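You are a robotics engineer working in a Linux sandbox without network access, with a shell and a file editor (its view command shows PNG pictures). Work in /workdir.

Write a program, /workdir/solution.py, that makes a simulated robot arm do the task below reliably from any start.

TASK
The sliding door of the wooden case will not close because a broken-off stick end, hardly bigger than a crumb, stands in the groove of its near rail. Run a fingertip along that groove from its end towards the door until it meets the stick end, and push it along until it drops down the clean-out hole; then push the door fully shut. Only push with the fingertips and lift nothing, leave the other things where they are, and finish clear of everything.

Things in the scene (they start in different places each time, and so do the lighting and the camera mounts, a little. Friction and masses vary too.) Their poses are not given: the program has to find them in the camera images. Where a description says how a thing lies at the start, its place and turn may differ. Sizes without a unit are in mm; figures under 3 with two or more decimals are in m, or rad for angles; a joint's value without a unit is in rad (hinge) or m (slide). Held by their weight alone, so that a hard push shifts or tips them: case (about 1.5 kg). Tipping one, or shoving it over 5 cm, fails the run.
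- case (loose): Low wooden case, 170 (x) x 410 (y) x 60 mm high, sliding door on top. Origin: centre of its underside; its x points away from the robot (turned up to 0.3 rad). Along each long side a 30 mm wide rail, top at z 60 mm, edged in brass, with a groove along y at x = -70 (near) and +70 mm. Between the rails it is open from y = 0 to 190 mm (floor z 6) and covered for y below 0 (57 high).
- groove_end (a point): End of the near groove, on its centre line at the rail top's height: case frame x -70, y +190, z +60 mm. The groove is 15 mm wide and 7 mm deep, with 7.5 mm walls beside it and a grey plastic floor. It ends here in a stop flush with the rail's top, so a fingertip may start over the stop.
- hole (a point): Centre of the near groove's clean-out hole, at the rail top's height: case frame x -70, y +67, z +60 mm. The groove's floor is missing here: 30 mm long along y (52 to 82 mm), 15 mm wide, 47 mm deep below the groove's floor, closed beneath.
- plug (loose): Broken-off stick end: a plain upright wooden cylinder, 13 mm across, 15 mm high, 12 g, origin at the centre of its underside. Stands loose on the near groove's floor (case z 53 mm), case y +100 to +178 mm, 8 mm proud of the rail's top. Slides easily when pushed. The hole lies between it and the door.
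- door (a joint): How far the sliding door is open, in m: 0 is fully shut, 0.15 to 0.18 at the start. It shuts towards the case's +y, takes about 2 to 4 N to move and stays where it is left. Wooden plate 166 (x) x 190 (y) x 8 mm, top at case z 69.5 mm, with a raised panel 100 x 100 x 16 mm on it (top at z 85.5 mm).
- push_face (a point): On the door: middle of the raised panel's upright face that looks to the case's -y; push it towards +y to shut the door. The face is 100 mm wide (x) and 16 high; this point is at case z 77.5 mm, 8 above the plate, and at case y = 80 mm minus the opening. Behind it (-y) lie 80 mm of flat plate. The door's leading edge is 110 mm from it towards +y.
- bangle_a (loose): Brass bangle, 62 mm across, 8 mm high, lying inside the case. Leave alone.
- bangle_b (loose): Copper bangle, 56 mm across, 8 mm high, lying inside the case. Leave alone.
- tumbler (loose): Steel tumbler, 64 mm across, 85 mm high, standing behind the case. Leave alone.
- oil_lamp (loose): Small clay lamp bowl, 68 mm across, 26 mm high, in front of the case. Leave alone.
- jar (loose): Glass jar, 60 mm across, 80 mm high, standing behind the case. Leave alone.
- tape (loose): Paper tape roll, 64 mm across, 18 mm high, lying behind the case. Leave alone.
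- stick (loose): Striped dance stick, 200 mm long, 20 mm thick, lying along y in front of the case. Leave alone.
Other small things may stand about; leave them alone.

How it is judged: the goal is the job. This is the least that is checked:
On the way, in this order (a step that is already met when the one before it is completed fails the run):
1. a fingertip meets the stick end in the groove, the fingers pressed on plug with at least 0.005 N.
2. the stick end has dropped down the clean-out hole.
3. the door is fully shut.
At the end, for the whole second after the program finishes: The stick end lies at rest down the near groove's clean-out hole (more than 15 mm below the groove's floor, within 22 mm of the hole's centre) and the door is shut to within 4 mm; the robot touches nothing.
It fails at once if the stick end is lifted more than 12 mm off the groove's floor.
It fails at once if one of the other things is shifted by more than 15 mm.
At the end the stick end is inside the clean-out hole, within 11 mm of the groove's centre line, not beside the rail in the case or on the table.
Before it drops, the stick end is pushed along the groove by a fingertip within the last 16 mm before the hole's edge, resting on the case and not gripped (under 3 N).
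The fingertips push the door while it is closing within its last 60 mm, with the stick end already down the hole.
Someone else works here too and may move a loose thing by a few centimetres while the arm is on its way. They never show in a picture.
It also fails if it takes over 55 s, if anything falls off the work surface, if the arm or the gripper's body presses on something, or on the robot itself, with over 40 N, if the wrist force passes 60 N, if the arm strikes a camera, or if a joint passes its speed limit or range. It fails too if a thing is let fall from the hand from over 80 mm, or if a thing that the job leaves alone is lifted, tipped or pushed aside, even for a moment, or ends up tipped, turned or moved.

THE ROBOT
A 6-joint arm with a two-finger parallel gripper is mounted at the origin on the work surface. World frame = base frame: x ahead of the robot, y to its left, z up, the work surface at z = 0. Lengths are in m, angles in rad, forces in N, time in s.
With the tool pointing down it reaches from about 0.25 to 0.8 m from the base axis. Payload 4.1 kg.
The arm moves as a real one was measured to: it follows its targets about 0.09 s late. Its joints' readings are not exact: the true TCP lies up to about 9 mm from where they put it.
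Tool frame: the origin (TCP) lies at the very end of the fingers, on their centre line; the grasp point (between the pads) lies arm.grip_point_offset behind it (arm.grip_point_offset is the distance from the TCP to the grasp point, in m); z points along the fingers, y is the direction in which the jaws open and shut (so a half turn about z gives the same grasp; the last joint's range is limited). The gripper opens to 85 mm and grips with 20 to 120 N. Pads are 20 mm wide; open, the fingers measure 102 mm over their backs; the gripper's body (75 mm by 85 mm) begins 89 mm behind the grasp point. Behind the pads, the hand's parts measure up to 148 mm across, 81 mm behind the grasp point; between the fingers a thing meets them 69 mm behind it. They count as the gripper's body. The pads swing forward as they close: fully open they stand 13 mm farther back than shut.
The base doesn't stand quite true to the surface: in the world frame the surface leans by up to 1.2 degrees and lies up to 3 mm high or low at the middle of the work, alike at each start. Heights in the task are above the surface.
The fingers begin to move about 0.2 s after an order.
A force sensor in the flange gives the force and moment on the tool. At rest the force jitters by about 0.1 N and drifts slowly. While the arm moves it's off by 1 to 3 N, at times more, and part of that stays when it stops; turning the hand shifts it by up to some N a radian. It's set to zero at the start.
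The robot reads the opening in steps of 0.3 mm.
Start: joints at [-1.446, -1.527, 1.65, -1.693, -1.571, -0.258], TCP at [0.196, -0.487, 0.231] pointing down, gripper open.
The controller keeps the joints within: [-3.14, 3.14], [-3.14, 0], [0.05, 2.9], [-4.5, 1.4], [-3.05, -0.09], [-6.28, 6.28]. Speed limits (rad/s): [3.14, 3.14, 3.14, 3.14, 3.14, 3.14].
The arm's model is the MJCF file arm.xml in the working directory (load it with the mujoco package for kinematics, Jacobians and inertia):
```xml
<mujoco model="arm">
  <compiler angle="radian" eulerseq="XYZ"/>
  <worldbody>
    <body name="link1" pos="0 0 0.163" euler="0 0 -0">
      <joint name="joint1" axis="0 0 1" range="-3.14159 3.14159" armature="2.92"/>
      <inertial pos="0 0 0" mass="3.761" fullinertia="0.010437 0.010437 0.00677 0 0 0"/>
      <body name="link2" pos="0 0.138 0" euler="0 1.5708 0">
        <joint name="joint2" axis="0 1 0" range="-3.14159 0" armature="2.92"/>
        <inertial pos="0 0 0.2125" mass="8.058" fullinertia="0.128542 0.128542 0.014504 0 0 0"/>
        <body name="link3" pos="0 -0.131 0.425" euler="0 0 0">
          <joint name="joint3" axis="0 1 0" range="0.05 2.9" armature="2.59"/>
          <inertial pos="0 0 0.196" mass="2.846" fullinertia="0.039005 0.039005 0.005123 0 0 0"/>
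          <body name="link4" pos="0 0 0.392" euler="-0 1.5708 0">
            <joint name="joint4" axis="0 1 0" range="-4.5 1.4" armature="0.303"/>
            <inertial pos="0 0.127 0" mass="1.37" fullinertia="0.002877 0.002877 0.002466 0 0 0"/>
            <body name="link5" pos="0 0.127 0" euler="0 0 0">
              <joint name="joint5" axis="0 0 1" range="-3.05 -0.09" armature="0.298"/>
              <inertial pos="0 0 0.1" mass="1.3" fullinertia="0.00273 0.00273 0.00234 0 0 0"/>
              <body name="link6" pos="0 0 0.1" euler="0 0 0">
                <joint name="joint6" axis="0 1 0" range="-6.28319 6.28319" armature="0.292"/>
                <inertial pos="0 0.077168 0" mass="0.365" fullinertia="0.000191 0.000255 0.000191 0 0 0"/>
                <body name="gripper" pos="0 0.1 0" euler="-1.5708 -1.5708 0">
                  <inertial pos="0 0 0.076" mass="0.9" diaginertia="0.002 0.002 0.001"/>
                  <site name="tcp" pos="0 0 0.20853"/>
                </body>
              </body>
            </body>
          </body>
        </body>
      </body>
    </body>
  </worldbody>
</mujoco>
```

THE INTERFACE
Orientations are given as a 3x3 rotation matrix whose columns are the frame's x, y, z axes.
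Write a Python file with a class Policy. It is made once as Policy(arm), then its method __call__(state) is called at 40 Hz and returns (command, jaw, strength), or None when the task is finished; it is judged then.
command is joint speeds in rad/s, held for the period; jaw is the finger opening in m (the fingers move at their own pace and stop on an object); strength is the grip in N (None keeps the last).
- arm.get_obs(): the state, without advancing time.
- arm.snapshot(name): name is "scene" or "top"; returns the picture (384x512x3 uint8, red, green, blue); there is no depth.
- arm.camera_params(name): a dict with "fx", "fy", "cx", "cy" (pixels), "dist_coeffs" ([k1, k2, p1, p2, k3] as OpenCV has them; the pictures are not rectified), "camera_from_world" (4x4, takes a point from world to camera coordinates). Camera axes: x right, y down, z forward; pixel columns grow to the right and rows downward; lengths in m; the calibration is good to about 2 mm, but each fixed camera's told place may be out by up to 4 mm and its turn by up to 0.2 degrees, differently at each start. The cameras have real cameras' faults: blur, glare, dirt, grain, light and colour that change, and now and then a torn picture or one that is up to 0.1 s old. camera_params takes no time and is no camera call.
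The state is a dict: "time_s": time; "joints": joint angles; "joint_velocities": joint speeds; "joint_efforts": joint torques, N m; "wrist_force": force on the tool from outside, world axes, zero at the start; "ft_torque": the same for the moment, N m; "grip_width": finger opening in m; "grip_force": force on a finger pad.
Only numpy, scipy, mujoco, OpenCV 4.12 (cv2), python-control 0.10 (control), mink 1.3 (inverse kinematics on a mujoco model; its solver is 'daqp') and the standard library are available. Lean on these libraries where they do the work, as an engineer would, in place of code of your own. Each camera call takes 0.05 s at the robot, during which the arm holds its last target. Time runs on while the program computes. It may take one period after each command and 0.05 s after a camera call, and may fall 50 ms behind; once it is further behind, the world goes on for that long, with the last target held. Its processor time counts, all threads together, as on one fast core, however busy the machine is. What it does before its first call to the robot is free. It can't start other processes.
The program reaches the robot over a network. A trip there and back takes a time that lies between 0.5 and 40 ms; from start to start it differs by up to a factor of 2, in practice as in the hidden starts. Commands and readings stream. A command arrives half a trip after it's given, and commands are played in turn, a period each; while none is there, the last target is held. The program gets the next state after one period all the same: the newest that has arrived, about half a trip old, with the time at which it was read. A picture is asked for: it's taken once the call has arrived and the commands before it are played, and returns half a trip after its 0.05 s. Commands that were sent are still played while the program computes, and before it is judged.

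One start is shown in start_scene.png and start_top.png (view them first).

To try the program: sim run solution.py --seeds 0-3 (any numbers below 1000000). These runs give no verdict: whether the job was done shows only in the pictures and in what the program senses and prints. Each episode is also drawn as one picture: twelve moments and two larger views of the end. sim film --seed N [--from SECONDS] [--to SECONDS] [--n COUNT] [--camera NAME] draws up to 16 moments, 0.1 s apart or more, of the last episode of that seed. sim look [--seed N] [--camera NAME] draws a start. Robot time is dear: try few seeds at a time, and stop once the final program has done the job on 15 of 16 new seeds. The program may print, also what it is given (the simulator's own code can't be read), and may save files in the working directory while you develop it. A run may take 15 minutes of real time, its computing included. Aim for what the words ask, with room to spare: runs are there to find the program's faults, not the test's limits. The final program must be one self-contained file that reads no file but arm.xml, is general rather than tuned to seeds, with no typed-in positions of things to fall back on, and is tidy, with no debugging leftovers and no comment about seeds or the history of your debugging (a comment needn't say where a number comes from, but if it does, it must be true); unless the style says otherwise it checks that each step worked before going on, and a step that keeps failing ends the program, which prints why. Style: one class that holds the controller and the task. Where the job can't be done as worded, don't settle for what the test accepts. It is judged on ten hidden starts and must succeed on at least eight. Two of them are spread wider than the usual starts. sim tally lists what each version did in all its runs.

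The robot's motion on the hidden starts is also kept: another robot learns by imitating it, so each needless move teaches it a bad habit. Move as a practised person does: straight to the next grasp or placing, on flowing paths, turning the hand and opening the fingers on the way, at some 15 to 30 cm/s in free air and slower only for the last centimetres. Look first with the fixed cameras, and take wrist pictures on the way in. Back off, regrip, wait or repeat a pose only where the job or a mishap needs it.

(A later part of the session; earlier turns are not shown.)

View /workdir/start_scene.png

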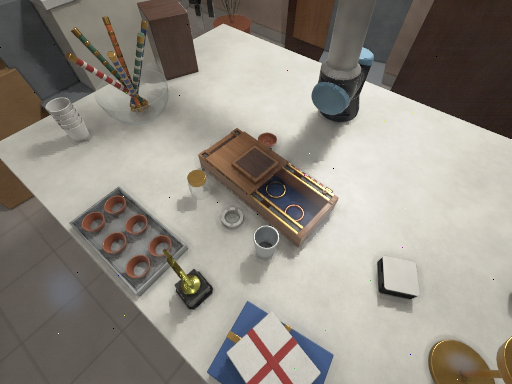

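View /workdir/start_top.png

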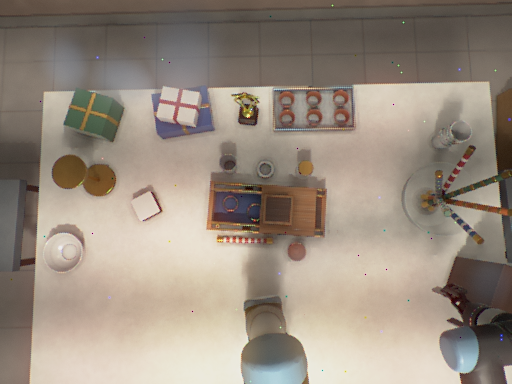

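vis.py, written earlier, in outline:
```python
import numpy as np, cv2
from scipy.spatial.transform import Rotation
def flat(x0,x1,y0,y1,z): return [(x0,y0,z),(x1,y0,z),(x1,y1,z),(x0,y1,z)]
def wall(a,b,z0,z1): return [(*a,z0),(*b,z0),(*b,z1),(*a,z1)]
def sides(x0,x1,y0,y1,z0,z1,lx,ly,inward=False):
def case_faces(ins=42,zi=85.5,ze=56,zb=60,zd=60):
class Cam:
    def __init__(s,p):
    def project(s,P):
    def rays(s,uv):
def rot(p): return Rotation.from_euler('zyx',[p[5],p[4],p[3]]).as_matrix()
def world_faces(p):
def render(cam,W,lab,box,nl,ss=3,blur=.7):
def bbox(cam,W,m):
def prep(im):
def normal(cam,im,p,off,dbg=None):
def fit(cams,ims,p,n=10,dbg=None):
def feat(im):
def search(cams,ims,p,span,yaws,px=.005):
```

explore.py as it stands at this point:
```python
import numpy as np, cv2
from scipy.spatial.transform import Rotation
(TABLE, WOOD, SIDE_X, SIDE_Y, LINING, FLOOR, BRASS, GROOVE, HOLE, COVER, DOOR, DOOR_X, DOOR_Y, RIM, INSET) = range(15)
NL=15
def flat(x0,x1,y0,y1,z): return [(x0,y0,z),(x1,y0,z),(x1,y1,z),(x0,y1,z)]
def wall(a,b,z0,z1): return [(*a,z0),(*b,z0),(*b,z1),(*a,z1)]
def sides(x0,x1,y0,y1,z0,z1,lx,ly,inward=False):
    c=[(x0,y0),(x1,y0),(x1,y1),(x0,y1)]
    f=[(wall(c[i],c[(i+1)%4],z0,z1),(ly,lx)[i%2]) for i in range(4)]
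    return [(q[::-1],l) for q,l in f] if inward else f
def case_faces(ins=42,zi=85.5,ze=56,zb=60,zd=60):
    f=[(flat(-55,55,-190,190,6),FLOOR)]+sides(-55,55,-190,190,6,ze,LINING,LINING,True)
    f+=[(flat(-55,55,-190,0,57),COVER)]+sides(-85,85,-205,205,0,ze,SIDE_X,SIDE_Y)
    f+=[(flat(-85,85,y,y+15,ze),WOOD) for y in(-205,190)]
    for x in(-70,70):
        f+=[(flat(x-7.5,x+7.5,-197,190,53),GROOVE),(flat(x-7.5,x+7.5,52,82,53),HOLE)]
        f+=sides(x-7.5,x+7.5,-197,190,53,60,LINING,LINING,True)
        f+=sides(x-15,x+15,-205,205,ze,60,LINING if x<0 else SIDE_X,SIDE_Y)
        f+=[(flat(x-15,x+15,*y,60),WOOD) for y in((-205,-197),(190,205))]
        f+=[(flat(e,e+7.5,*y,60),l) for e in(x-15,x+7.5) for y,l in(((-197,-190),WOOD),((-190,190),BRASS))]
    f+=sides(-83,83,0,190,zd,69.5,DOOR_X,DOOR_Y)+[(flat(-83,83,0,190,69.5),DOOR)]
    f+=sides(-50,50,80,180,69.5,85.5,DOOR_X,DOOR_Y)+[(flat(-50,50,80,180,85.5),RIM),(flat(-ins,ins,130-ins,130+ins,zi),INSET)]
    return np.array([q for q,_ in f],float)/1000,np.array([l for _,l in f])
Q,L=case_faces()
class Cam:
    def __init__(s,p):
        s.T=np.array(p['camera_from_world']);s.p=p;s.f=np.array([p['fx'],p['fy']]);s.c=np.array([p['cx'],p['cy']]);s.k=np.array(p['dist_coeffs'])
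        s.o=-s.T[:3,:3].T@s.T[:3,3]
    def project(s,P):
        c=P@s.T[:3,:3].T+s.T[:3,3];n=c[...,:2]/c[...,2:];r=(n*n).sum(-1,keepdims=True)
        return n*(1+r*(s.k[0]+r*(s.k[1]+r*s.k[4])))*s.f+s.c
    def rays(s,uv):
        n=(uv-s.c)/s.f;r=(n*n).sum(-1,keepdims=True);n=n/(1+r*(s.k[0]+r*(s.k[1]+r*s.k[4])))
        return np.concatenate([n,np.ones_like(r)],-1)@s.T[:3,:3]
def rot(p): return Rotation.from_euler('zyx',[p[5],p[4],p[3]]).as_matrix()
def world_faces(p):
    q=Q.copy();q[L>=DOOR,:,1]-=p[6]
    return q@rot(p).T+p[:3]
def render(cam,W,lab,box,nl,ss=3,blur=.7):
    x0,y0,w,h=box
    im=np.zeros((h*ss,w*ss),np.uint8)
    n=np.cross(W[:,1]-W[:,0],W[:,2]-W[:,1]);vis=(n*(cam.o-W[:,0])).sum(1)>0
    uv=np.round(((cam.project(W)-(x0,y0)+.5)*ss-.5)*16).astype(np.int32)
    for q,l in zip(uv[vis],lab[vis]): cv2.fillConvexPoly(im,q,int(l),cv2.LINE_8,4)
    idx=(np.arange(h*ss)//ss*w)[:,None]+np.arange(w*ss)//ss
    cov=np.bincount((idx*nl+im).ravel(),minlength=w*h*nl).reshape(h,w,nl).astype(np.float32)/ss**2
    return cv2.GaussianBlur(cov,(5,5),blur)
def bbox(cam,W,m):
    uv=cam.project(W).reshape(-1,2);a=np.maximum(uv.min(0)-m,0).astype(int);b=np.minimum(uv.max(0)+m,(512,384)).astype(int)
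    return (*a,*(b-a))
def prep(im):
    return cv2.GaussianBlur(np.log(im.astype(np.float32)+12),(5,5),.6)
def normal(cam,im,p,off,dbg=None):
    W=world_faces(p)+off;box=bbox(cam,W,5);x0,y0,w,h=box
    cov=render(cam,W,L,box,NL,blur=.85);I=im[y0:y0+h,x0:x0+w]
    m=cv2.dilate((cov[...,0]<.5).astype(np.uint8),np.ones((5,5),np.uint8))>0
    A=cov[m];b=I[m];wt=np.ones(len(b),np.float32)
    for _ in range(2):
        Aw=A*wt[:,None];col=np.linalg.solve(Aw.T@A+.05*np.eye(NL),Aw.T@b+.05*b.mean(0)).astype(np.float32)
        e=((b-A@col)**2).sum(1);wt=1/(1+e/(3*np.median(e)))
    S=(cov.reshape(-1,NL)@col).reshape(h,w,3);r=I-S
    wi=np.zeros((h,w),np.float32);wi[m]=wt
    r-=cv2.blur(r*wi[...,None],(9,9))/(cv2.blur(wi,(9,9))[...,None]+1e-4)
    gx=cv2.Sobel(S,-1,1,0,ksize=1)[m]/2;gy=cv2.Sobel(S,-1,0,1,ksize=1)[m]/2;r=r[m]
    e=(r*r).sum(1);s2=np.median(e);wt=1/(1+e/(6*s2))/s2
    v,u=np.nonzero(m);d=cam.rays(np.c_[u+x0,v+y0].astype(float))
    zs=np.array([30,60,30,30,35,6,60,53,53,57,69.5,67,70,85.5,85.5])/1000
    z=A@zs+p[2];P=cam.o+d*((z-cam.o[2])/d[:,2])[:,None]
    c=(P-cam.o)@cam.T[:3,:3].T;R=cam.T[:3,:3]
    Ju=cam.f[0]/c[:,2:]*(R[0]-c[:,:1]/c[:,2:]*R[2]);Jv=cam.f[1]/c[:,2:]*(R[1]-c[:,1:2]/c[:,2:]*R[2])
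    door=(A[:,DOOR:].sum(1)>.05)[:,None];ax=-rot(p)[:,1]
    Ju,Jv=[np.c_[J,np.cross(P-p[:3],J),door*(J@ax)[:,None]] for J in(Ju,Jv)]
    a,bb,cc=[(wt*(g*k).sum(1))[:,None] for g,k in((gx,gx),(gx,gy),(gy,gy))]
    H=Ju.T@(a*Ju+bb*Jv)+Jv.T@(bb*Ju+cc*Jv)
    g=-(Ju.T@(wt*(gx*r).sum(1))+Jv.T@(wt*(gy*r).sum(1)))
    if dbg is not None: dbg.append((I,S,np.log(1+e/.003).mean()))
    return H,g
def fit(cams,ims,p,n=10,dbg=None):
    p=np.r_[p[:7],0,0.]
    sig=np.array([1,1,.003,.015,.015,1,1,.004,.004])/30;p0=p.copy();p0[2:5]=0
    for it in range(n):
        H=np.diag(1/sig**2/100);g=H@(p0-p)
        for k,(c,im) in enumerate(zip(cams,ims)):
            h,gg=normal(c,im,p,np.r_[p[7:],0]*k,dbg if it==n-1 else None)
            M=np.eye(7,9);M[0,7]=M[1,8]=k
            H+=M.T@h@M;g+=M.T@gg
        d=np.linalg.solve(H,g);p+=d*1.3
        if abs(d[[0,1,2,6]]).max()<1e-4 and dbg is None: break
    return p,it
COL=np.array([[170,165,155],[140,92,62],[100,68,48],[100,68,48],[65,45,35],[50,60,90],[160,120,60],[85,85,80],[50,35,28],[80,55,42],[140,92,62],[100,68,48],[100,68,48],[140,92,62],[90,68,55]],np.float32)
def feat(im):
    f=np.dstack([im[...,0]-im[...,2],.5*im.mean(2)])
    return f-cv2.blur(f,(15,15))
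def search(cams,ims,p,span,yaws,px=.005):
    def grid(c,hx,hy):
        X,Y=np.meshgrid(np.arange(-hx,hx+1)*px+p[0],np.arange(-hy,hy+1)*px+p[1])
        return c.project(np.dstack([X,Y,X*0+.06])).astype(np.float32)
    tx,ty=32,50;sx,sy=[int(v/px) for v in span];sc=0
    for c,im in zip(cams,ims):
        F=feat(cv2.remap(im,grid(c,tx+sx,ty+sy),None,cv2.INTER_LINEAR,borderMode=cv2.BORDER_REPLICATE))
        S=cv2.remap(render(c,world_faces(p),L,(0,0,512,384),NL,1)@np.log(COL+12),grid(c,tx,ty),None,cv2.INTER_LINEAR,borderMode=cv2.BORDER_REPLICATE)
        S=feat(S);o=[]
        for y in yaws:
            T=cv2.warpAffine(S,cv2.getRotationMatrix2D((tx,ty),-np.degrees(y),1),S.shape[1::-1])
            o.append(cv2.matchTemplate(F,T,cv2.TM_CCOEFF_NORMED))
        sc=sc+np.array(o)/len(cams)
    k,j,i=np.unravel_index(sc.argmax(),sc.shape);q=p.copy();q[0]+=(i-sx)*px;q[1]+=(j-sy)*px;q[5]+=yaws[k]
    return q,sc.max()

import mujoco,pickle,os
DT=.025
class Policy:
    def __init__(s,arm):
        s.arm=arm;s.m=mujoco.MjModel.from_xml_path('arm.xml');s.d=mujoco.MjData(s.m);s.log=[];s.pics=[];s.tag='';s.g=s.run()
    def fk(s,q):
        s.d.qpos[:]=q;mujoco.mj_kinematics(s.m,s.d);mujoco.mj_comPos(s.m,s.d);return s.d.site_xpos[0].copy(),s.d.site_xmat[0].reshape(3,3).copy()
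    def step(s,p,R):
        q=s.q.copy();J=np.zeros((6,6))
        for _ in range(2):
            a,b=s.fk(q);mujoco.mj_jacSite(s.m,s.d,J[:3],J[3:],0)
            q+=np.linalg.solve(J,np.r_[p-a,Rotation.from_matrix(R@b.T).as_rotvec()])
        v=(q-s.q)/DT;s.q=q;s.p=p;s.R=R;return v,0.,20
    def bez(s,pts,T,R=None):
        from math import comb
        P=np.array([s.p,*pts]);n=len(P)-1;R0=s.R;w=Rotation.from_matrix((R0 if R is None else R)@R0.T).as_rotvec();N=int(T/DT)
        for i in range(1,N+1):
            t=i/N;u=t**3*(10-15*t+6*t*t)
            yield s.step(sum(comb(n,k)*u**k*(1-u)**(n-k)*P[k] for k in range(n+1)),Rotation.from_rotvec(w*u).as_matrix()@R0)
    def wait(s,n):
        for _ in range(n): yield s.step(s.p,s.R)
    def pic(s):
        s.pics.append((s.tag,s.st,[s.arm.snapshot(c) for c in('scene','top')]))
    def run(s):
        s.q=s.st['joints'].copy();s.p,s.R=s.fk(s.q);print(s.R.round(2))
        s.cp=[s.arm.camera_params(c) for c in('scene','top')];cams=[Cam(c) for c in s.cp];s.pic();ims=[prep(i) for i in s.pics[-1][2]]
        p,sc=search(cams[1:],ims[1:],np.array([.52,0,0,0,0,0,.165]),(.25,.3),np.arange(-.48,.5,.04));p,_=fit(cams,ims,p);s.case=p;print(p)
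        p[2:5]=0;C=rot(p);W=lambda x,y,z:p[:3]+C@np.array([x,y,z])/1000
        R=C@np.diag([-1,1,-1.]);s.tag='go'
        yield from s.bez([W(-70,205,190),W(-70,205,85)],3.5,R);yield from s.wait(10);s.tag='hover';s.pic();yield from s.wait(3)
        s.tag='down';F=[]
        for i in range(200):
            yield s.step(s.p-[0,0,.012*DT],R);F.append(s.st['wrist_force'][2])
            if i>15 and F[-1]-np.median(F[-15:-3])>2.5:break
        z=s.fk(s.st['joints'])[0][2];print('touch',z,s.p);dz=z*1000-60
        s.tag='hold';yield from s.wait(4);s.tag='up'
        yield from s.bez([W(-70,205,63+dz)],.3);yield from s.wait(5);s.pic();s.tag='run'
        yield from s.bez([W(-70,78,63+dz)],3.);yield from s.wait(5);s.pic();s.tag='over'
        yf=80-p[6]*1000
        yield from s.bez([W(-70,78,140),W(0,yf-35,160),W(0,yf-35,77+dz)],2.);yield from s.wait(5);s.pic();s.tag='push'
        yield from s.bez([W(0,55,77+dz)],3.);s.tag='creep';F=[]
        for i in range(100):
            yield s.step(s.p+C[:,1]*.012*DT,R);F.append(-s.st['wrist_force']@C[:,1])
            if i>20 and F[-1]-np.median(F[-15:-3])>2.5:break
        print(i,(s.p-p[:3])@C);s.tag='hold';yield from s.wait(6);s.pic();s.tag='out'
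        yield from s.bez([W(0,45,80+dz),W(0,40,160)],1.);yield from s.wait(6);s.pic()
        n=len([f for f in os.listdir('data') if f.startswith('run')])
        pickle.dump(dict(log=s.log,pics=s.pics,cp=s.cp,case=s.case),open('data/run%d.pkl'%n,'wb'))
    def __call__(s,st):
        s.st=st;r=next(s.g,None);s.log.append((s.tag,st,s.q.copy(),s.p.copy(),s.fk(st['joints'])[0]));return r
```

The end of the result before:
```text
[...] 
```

```bash
cd /workdir; cat > hand.py <<'E'
from vis import *
import vis
BLACK,LINK,PAD_X,PAD_Y,BODY=range(15,20);NH=20
def prism(ring,d,side,cap):
    a=np.array(ring,float);b=a+d;n=len(a);c=(a.mean(0)+b.mean(0))/2
    f=[([a[i],a[(i+1)%n],b[(i+1)%n],b[i]],side) for i in range(n)]
    for e in(a,b): f+=[([e[0],e[i],e[i+1],e[min(i+2,n-1)]],cap) for i in range(1,n-1,2)]
    return [(q if np.cross(q[1]-q[0],q[2]-q[1])@(np.mean(q,0)-c)>0 else q[::-1],l) for q,l in f]
def bar(a,b,t,w,side,cap):
    a,b=np.array(a,float),np.array(b,float);u=(b-a)/np.linalg.norm(b-a)*t/2;n=np.array([-u[1],u[0]]);u*=.6
    return prism([(-w/2,*p) for p in(a-u-n,b+u-n,b+u+n,a-u+n)],(w,0,0),side,cap)
def hand_parts():
    parts=[]
    for s in(-1,1):
        parts+=[prism([(-11,0,0),(-11,s*7.5,0),(-11,s*7.5,37.5),(-11,0,37.5)],(22,0,0),PAD_Y,PAD_X),
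          prism([(-7.5,s*7.5,19),(-7.5,s*13,22),(-7.5,s*14,50),(-7.5,s*7.5,50)],(15,0,0),BLACK,BLACK),
          bar((s*7.5,44.5),(s*25.5,51),12,27,BLACK,BLACK),
          bar((s*25.5,51),(s*55.5,88),12,27,BLACK,BLACK),
          bar((s*55.5,88),(s*30.6,107.7),11,20,LINK,LINK),
          bar((s*7.5,44.5),(s*13.2,101.7),12,39,BLACK,BLACK)]
    parts+=[prism([(-22,-38,96),(22,-38,96),(22,38,96),(-22,38,96)],(0,0,30),BLACK,BLACK)]
    t=np.arange(16)*np.pi/8
    parts+=[prism(np.c_[37.5*np.cos(t),37.5*np.sin(t),t*0+118],(0,0,55),BODY,BODY)]
    return parts
def hand_faces(cam,P,R,parts):
    F=[np.array([q for q,_ in p])*[1,-1,-1]/1000@R.T+P for p in parts]
    o=np.argsort([-np.linalg.norm(f.mean((0,1))-cam.o) for f in F])
    return np.concatenate([F[i] for i in o]),np.concatenate([[l for _,l in parts[i]] for i in o])
if __name__=='__main__':
    import pickle,mujoco
    m=mujoco.MjModel.from_xml_path('arm.xml');D=mujoco.MjData(m)
    d=pickle.load(open('data/run0.pkl','rb'));cam=Cam(d['cp'][0]);out=[]
    for k in(1,3,4):
        tag,st,ims=d['pics'][k];D.qpos[:]=st['joints'];mujoco.mj_kinematics(m,D);P=D.site_xpos[0];R=D.site_xmat[0].reshape(3,3)
        W,l=hand_faces(cam,P+[0,0,0],R,hand_parts());u,v=cam.project(P).astype(int);box=(u-40,v-60,80,80)
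        cov=render(cam,W,l,box,NH,8,.5);col=np.full((NH,3),200.);col[15:]=np.array([25,70,80,130,55])[:,None]
        a=cv2.resize(ims[0][v-60:v+20,u-40:u+40,::-1],None,fx=8,fy=8,interpolation=cv2.INTER_CUBIC)
        a=(255*(a/255)**.7).astype(np.uint8)
        b=cv2.resize((cov@col).astype(np.uint8),None,fx=8,fy=8,interpolation=cv2.INTER_CUBIC)
        c=cv2.resize(cov[...,0],None,fx=8,fy=8,interpolation=cv2.INTER_CUBIC)<.5
        cv2.drawContours(a,cv2.findContours(c.astype(np.uint8),cv2.RETR_LIST,1)[0],-1,(0,255,0),1)
        out.append(np.vstack([a,b]))
    cv2.imwrite('v.png',np.hstack(out))
E
python hand.py
```

View /workdir/v.png

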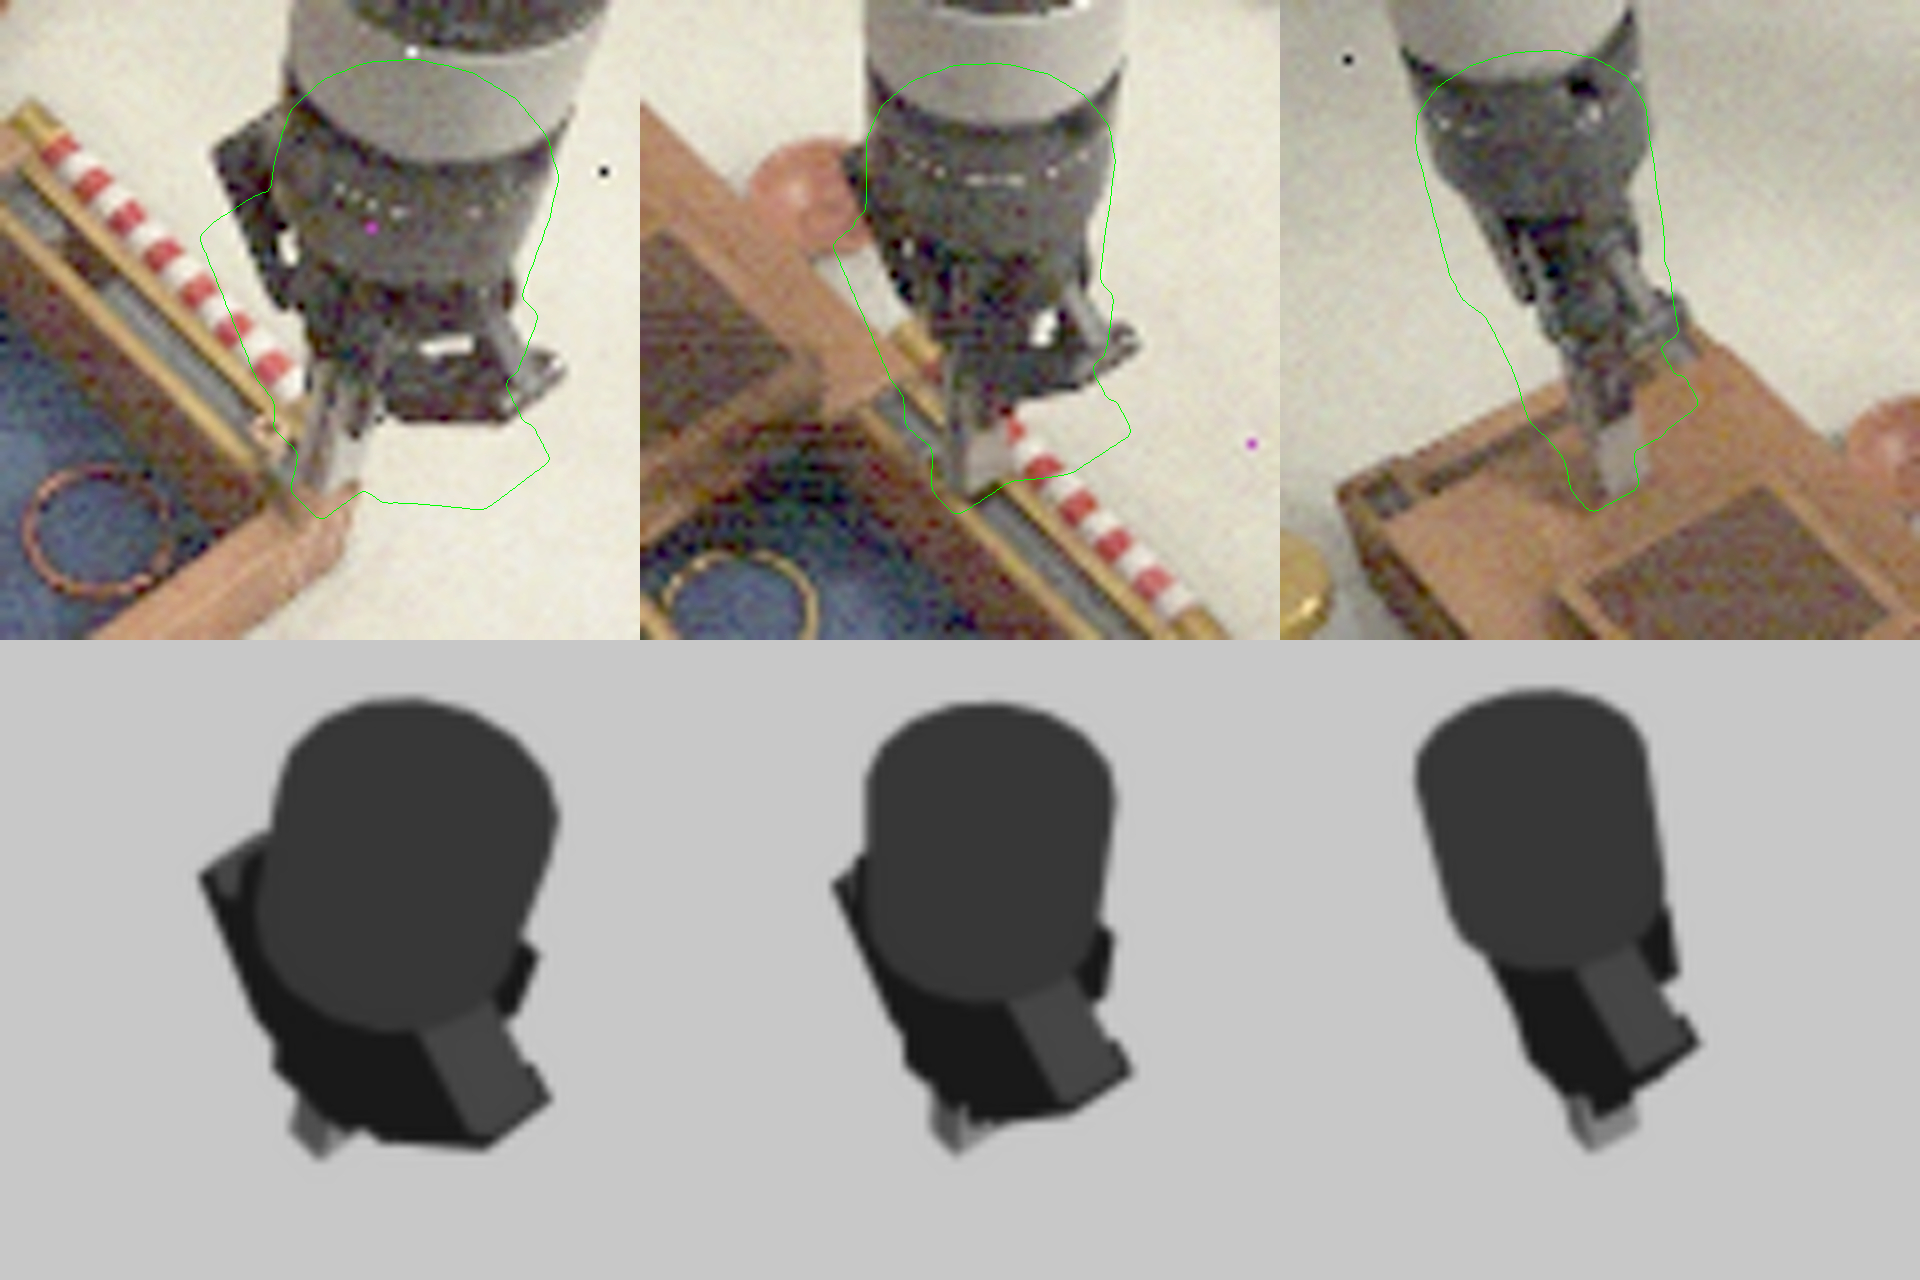

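```bash
cd /workdir; python - <<'E'
s=open('explore.py').read()
a=s.index("        p,sc=search(");b=s.index("        n=len([f for")
s=s[:a]+'''        o=cams[0].o;P=np.array([.62,o[1],.38]);v=P-o;v/=np.linalg.norm(v);z=np.array([-v[2],0,v[0]]);y=np.array([0,-1.,0]);R=np.c_[np.cross(y,z),y,z]
        R0=np.diag([1,-1,-1.]);Rz=lambda a:Rotation.from_euler('z',a).as_matrix()
        yield from s.bez([[.45,0,.25],[.45,.3,.14]],3.,R0)
        for a in(-.5,0,.5):
            yield from s.bez([s.p],.8,R0@Rz(a));yield from s.wait(10);s.pic();s.pic()
        yield from s.bez([P],2.,R)
        for a in(0,.785,1.571):
            if a: yield from s.bez([s.p],.8,R@Rz(a))
            yield from s.wait(10);s.pic();s.pic()
'''+s[b:]
open('calib.py','w').write(s)
E
sim run calib.py --seeds 6; cat > t4.py <<'E'
from hand import *
import pickle,mujoco
m=mujoco.MjModel.from_xml_path('arm.xml');D=mujoco.MjData(m)
d=pickle.load(open('data/run1.pkl','rb'));cam=Cam(d['cp'][0]);out=[]
for k in(7,9,11):
    tag,st,ims=d['pics'][k];D.qpos[:]=st['joints'];mujoco.mj_kinematics(m,D);P=D.site_xpos[0].copy();R=D.site_xmat[0].reshape(3,3).copy()
    if k==7:R0=R
    im=(ims[0]/2+d['pics'][k+1][2][0]/2).astype(np.float32)
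    Y,H=np.meshgrid(np.arange(-80,80,.25),np.arange(240,-20,-.25))
    a=cv2.remap(im,cam.project(P+np.dstack([Y*0,Y,-H])/1000@R0.T).astype(np.float32),None,cv2.INTER_CUBIC)
    a=(255*(a.clip(0,255)/255)**.6).astype(np.uint8)[...,::-1].copy()
    for h in range(0,240,20):
        cv2.putText(a,str(h),(0,(240-h)*4),0,.5,(0,0,255))
        for y in range(-60,61,20): cv2.circle(a,((y+80)*4,(240-h)*4),2,(0,255,0),-1)
    out.append(a)
cv2.imwrite('v.png',np.hstack(out))
E
python t4.py
```

View /workdir/v.png

```text
seed 6: stopped at 11.82 s: the program stopped with an error, or used up its computing time (11.82 s)
  peaks (forces smoothed over 0.04 s; joint_speed as a share of its limit): {'wrist_N': 0.83, 'joint_speed': 0.56}
  printed:
    Traceback (most recent call last):
      File "/workdir/calib.py", line 148, in __call__
        s.st=st;r=next(s.g,None);s.log.append((s.tag,st,s.q.copy(),s.p.copy(),s.fk(st['joints'])[0]));return r
                  ~~~~^^^^^^^^^^
      File "/workdir/calib.py", line 146, in run
        pickle.dump(dict(log=s.log,pics=s.pics,cp=s.cp,case=s.case),open('data/run%d.pkl'%n,'wb'))
                                                            ^^^^^^
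    AttributeError: 'Policy' object has no attribute 'case'
    [[ 0.37 -0.93 -0.  ]
     [-0.93 -0.37  0.  ]
     [-0.   -0.   -1.  ]]
seed 6 drawn, picture: /workdir/pics/film_14_6.png
1 run
Traceback (most recent call last):
  File "/workdir/t4.py", line 4, in <module>
    d=pickle.load(open('data/run1.pkl','rb'));cam=Cam(d['cp'][0]);out=[]
                  ~~~~^^^^^^^^^^^^^^^^^^^^^^
FileNotFoundError: [Errno 2] No such file or directory: 'data/run1.pkl'
```

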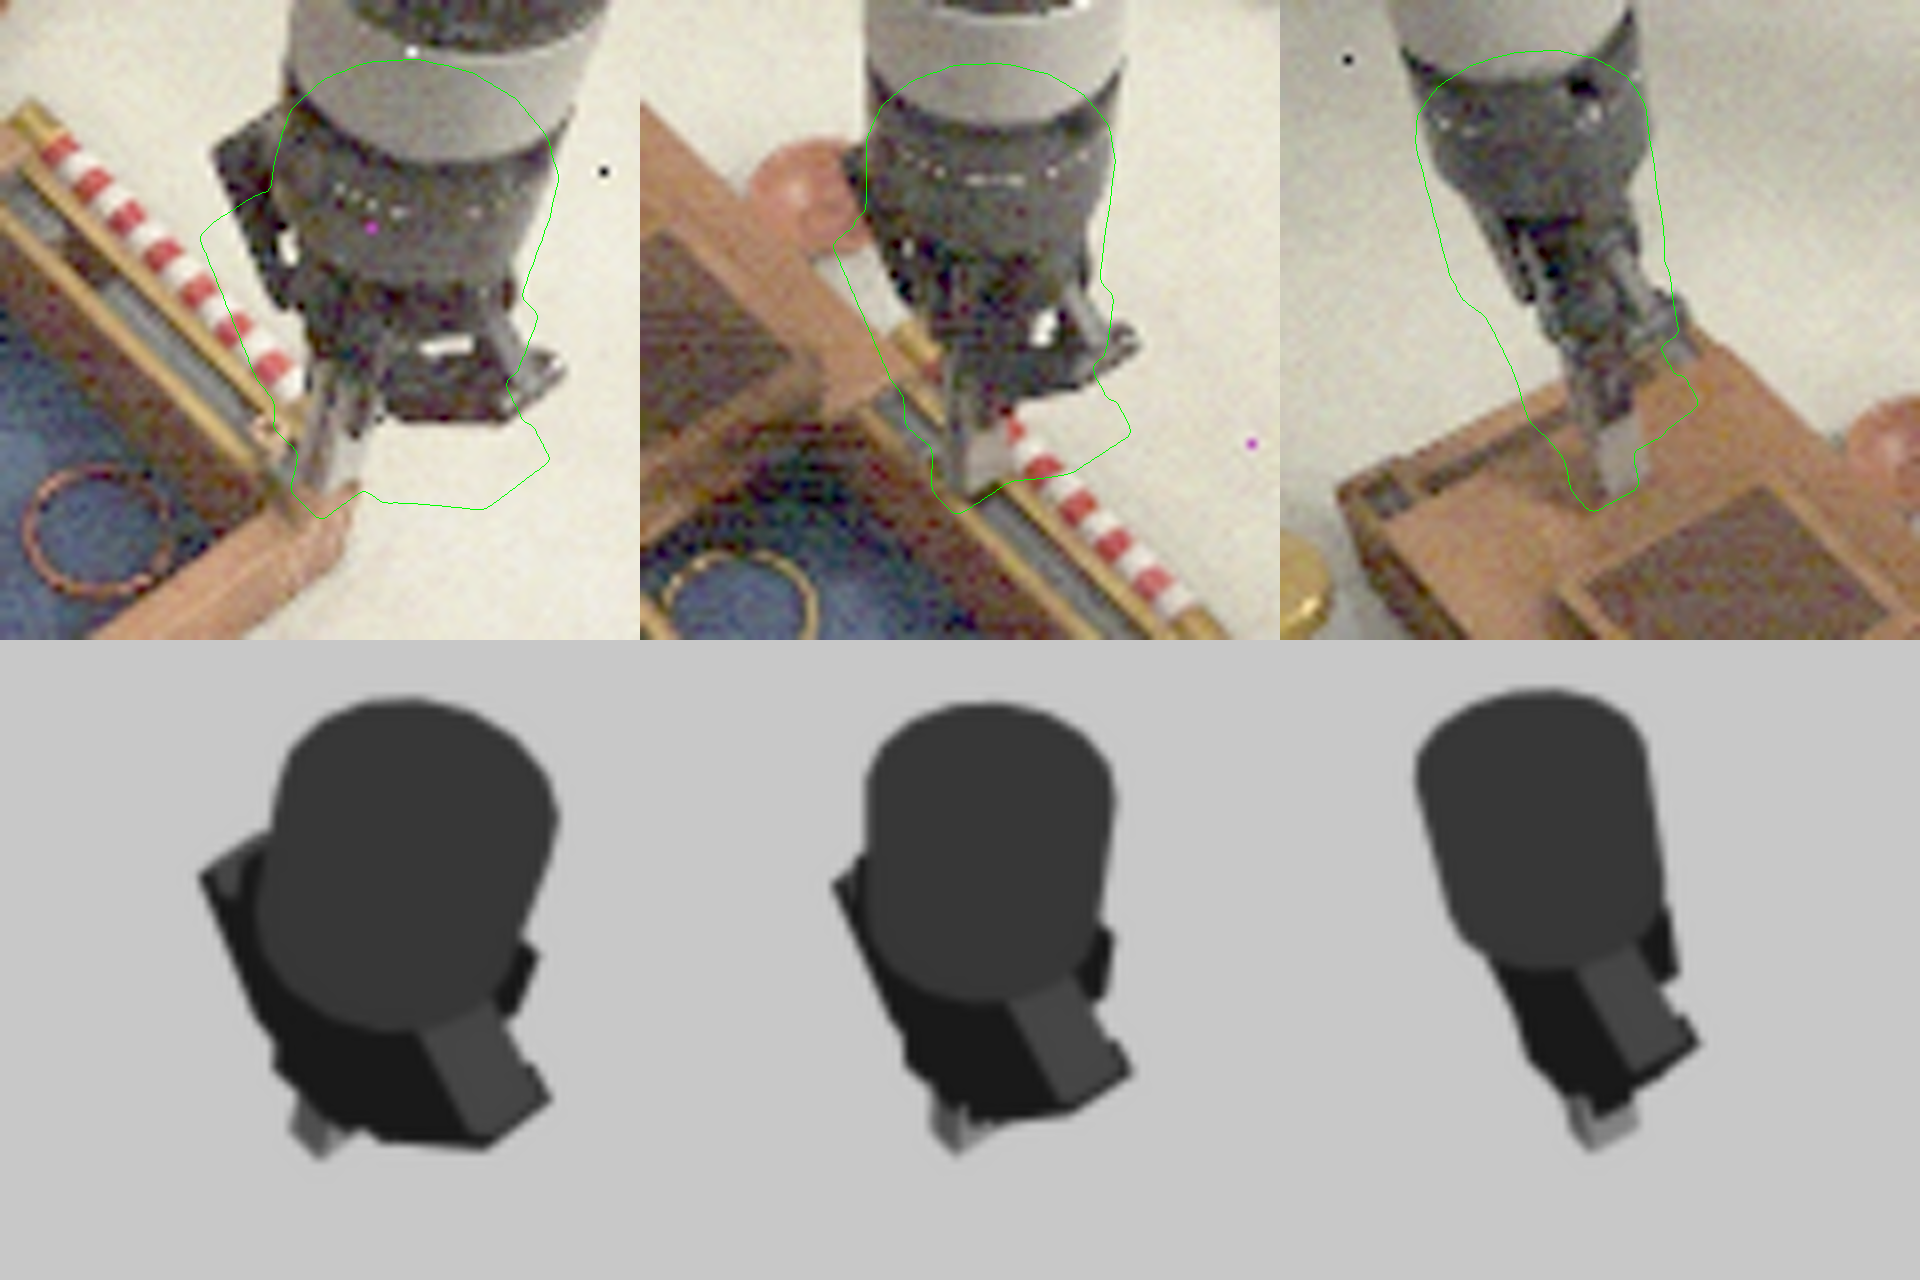

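```bash
cd /workdir; sed -i 's/,case=s.case//' calib.py; sim run calib.py --seeds 6 | head -3; python t4.py
```

View /workdir/v.png

```text
seed 6: ran (13.12 s)
  peaks (forces smoothed over 0.04 s; joint_speed as a share of its limit): {'wrist_N': 0.83, 'joint_speed': 0.56}
  printed:
```

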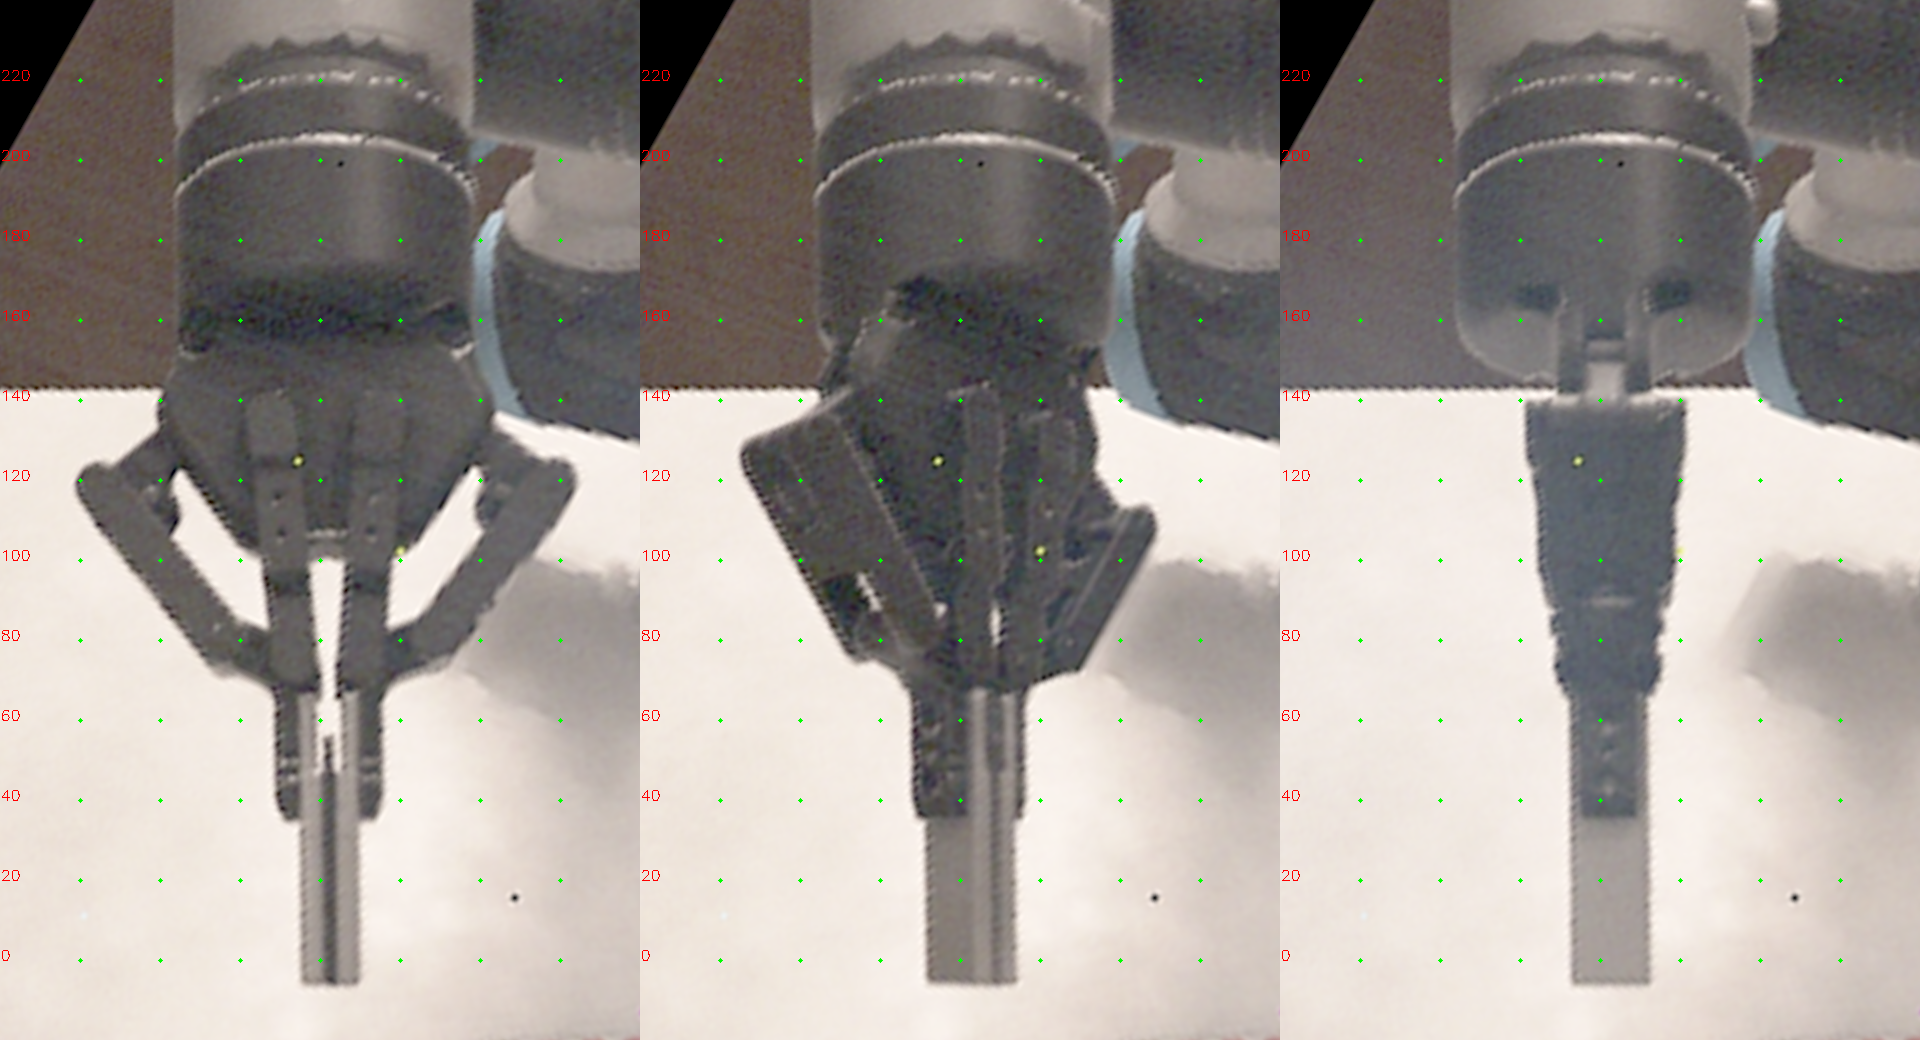

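```bash
cd /workdir; python - <<'E'
s=open('hand.py').read()
a=s.index('def hand_parts');b=s.index('def hand_faces')
s=s[:a]+'''PAR=dict(ky=25.5,kh=84,ey=55.5,eh=121,wc=30,tc=11,wd=10,ws=38,sy=8,sh=79,ty=13,th=135,wb=22,by=18,bh=108,cy=42,ch=141,wf=22,cyl=155,wk=28)
def hand_parts(P=PAR):
    globals().update(P)
    parts=[prism([(-10,-7.3,0),(-10,7.3,0),(-10,7.3,72),(-10,-7.3,72)],(20,0,0),PAD_Y,PAD_X)]
    for s in(-1,1):
        parts+=[bar((s*10.3,43),(s*10.3,74),6,14,BLACK,BLACK),
          bar((s*sy,sh),(s*ky,kh),11,wf,BLACK,BLACK),
          bar((s*ky,kh),(s*ey,eh),tc,wc,BLACK,BLACK),
          bar((s*ey,eh),(s*30.6,141),11,wd,LINK,LINK),
          bar((s*sy,sh),(s*ty,th),11,ws,BLACK,BLACK)]
    parts+=[prism([(-wb/2,-by,bh),(-wb/2,by,bh),(-wb/2,cy,ch),(-wb/2,34,160),(-wb/2,-34,160),(-wb/2,-cy,ch)],(wb,0,0),BLACK,BLACK)]
    t=np.arange(16)*np.pi/8
    parts+=[prism(np.c_[37.5*np.cos(t),37.5*np.sin(t),t*0+cyl],(0,0,208.5-cyl),BODY,BODY)]
    parts+=[prism(np.c_[37.5*np.cos(t),37.5*np.sin(t),t*0+208.5],(0,0,45),WRIST,WRIST)]
    return parts
'''+s[b:s.index('if __name__')]
s=s.replace('BODY=range(15,20);NH=20','BODY,WRIST=range(15,21);NH=21')
open('hand.py','w').write(s)
E
cat > t5.py <<'E'
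from hand import *
import pickle,mujoco
from scipy.optimize import least_squares
m=mujoco.MjModel.from_xml_path('arm.xml');D=mujoco.MjData(m)
d=pickle.load(open('data/run1.pkl','rb'));cam=Cam(d['cp'][0]);V=[]
for k in(1,3,5,7,9,11):
    tag,st,ims=d['pics'][k];D.qpos[:]=st['joints'];mujoco.mj_kinematics(m,D);P=D.site_xpos[0].copy();R=D.site_xmat[0].reshape(3,3).copy()
    box=bbox(cam,hand_faces(cam,P,R,hand_parts()[:-1 if k<7 else -3])[0],10);x,y,w,h=box
    im=(ims[0]/2+d['pics'][k+1][2][0]/2).astype(np.float32)[y:y+h,x:x+w];g=im.mean(2)
    bg=cv2.blur(cv2.dilate(g,np.ones((9,9))),(3,3));fg=cv2.blur(cv2.erode(g,np.ones((5,5))),(3,3))
    a=np.where(bg-fg>50,(bg-g)/(bg-fg+1e-3),g<.62*np.percentile(g,90)).clip(0,1)
    ok=(cv2.dilate(g,np.ones((7,7)))>.8*np.percentile(g,90))
    V.append((P,R,box,im,a,ok,k>=7))
keys=list(PAR);x0=np.r_[[PAR[k] for k in keys],np.zeros(6)].astype(float)
def covs(x):
    parts=hand_parts(dict(zip(keys,x)))
    return [render(cam,*hand_faces(cam,P+x[len(keys)+3*g:][:3]/1000,R,parts),box,NH,4 if g else 8,.6) for P,R,box,im,a,ok,g in V]
def res(x): return np.concatenate([((1-c[...,0]-v[4])*v[5]).ravel()*(1 if v[6] else 2) for c,v in zip(covs(x),V)]+[(x-x0)*.15])
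x=x0.copy()
for it in range(12):
    idx=range(len(keys),len(x)) if it<5 else range(len(x))
    r=res(x);J=np.array([(res(x+np.eye(len(x))[i]*.7)-res(x-np.eye(len(x))[i]*.7))/1.4 for i in idx]).T
    x[list(idx)]-=np.linalg.lstsq(J,r,rcond=None)[0];print(r@r)
print(dict(zip(keys,x.round(1).tolist())),x[-6:])
out=[]
for c,v in zip(covs(x),V):
    a=cv2.resize((255*(v[3]/255)**.7).astype(np.uint8)[...,::-1],(600,600),interpolation=cv2.INTER_CUBIC)
    cv2.drawContours(a,cv2.findContours((cv2.resize(c[...,0],(600,600),interpolation=cv2.INTER_CUBIC)<.5).astype(np.uint8),cv2.RETR_LIST,1)[0],-1,(0,255,0),1);out.append(a)
cv2.imwrite('v.png',np.vstack([np.hstack(out[:3]),np.hstack(out[3:])]))
E
python t5.py
```

View /workdir/v.png

```text
5903.337733748043
4464.9849396500185
3935.275570508171
3698.239407604884
3598.690098093472
3565.020957441564
3205.220684058865
3146.5714087106385
3144.276432680995
3132.311089618507
3132.8986917024913
3136.5152464628395
{'ky': 25.6, 'kh': 84.5, 'ey': 56.0, 'eh': 122.4, 'wc': 25.3, 'tc': 11.2, 'wd': 6.6, 'ws': 32.8, 'sy': 7.6, 'sh': 81.7, 'ty': 14.6, 'th': 138.4, 'wb': 16.6, 'by': 20.7, 'bh': 109.3, 'cy': 42.8, 'ch': 140.8, 'wf': 14.4, 'cyl': 157.3, 'wk': 28.0} [ -5.74656212  -2.16031496 -10.74928907   1.69646695  -2.00032318
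  -6.68819149]
```

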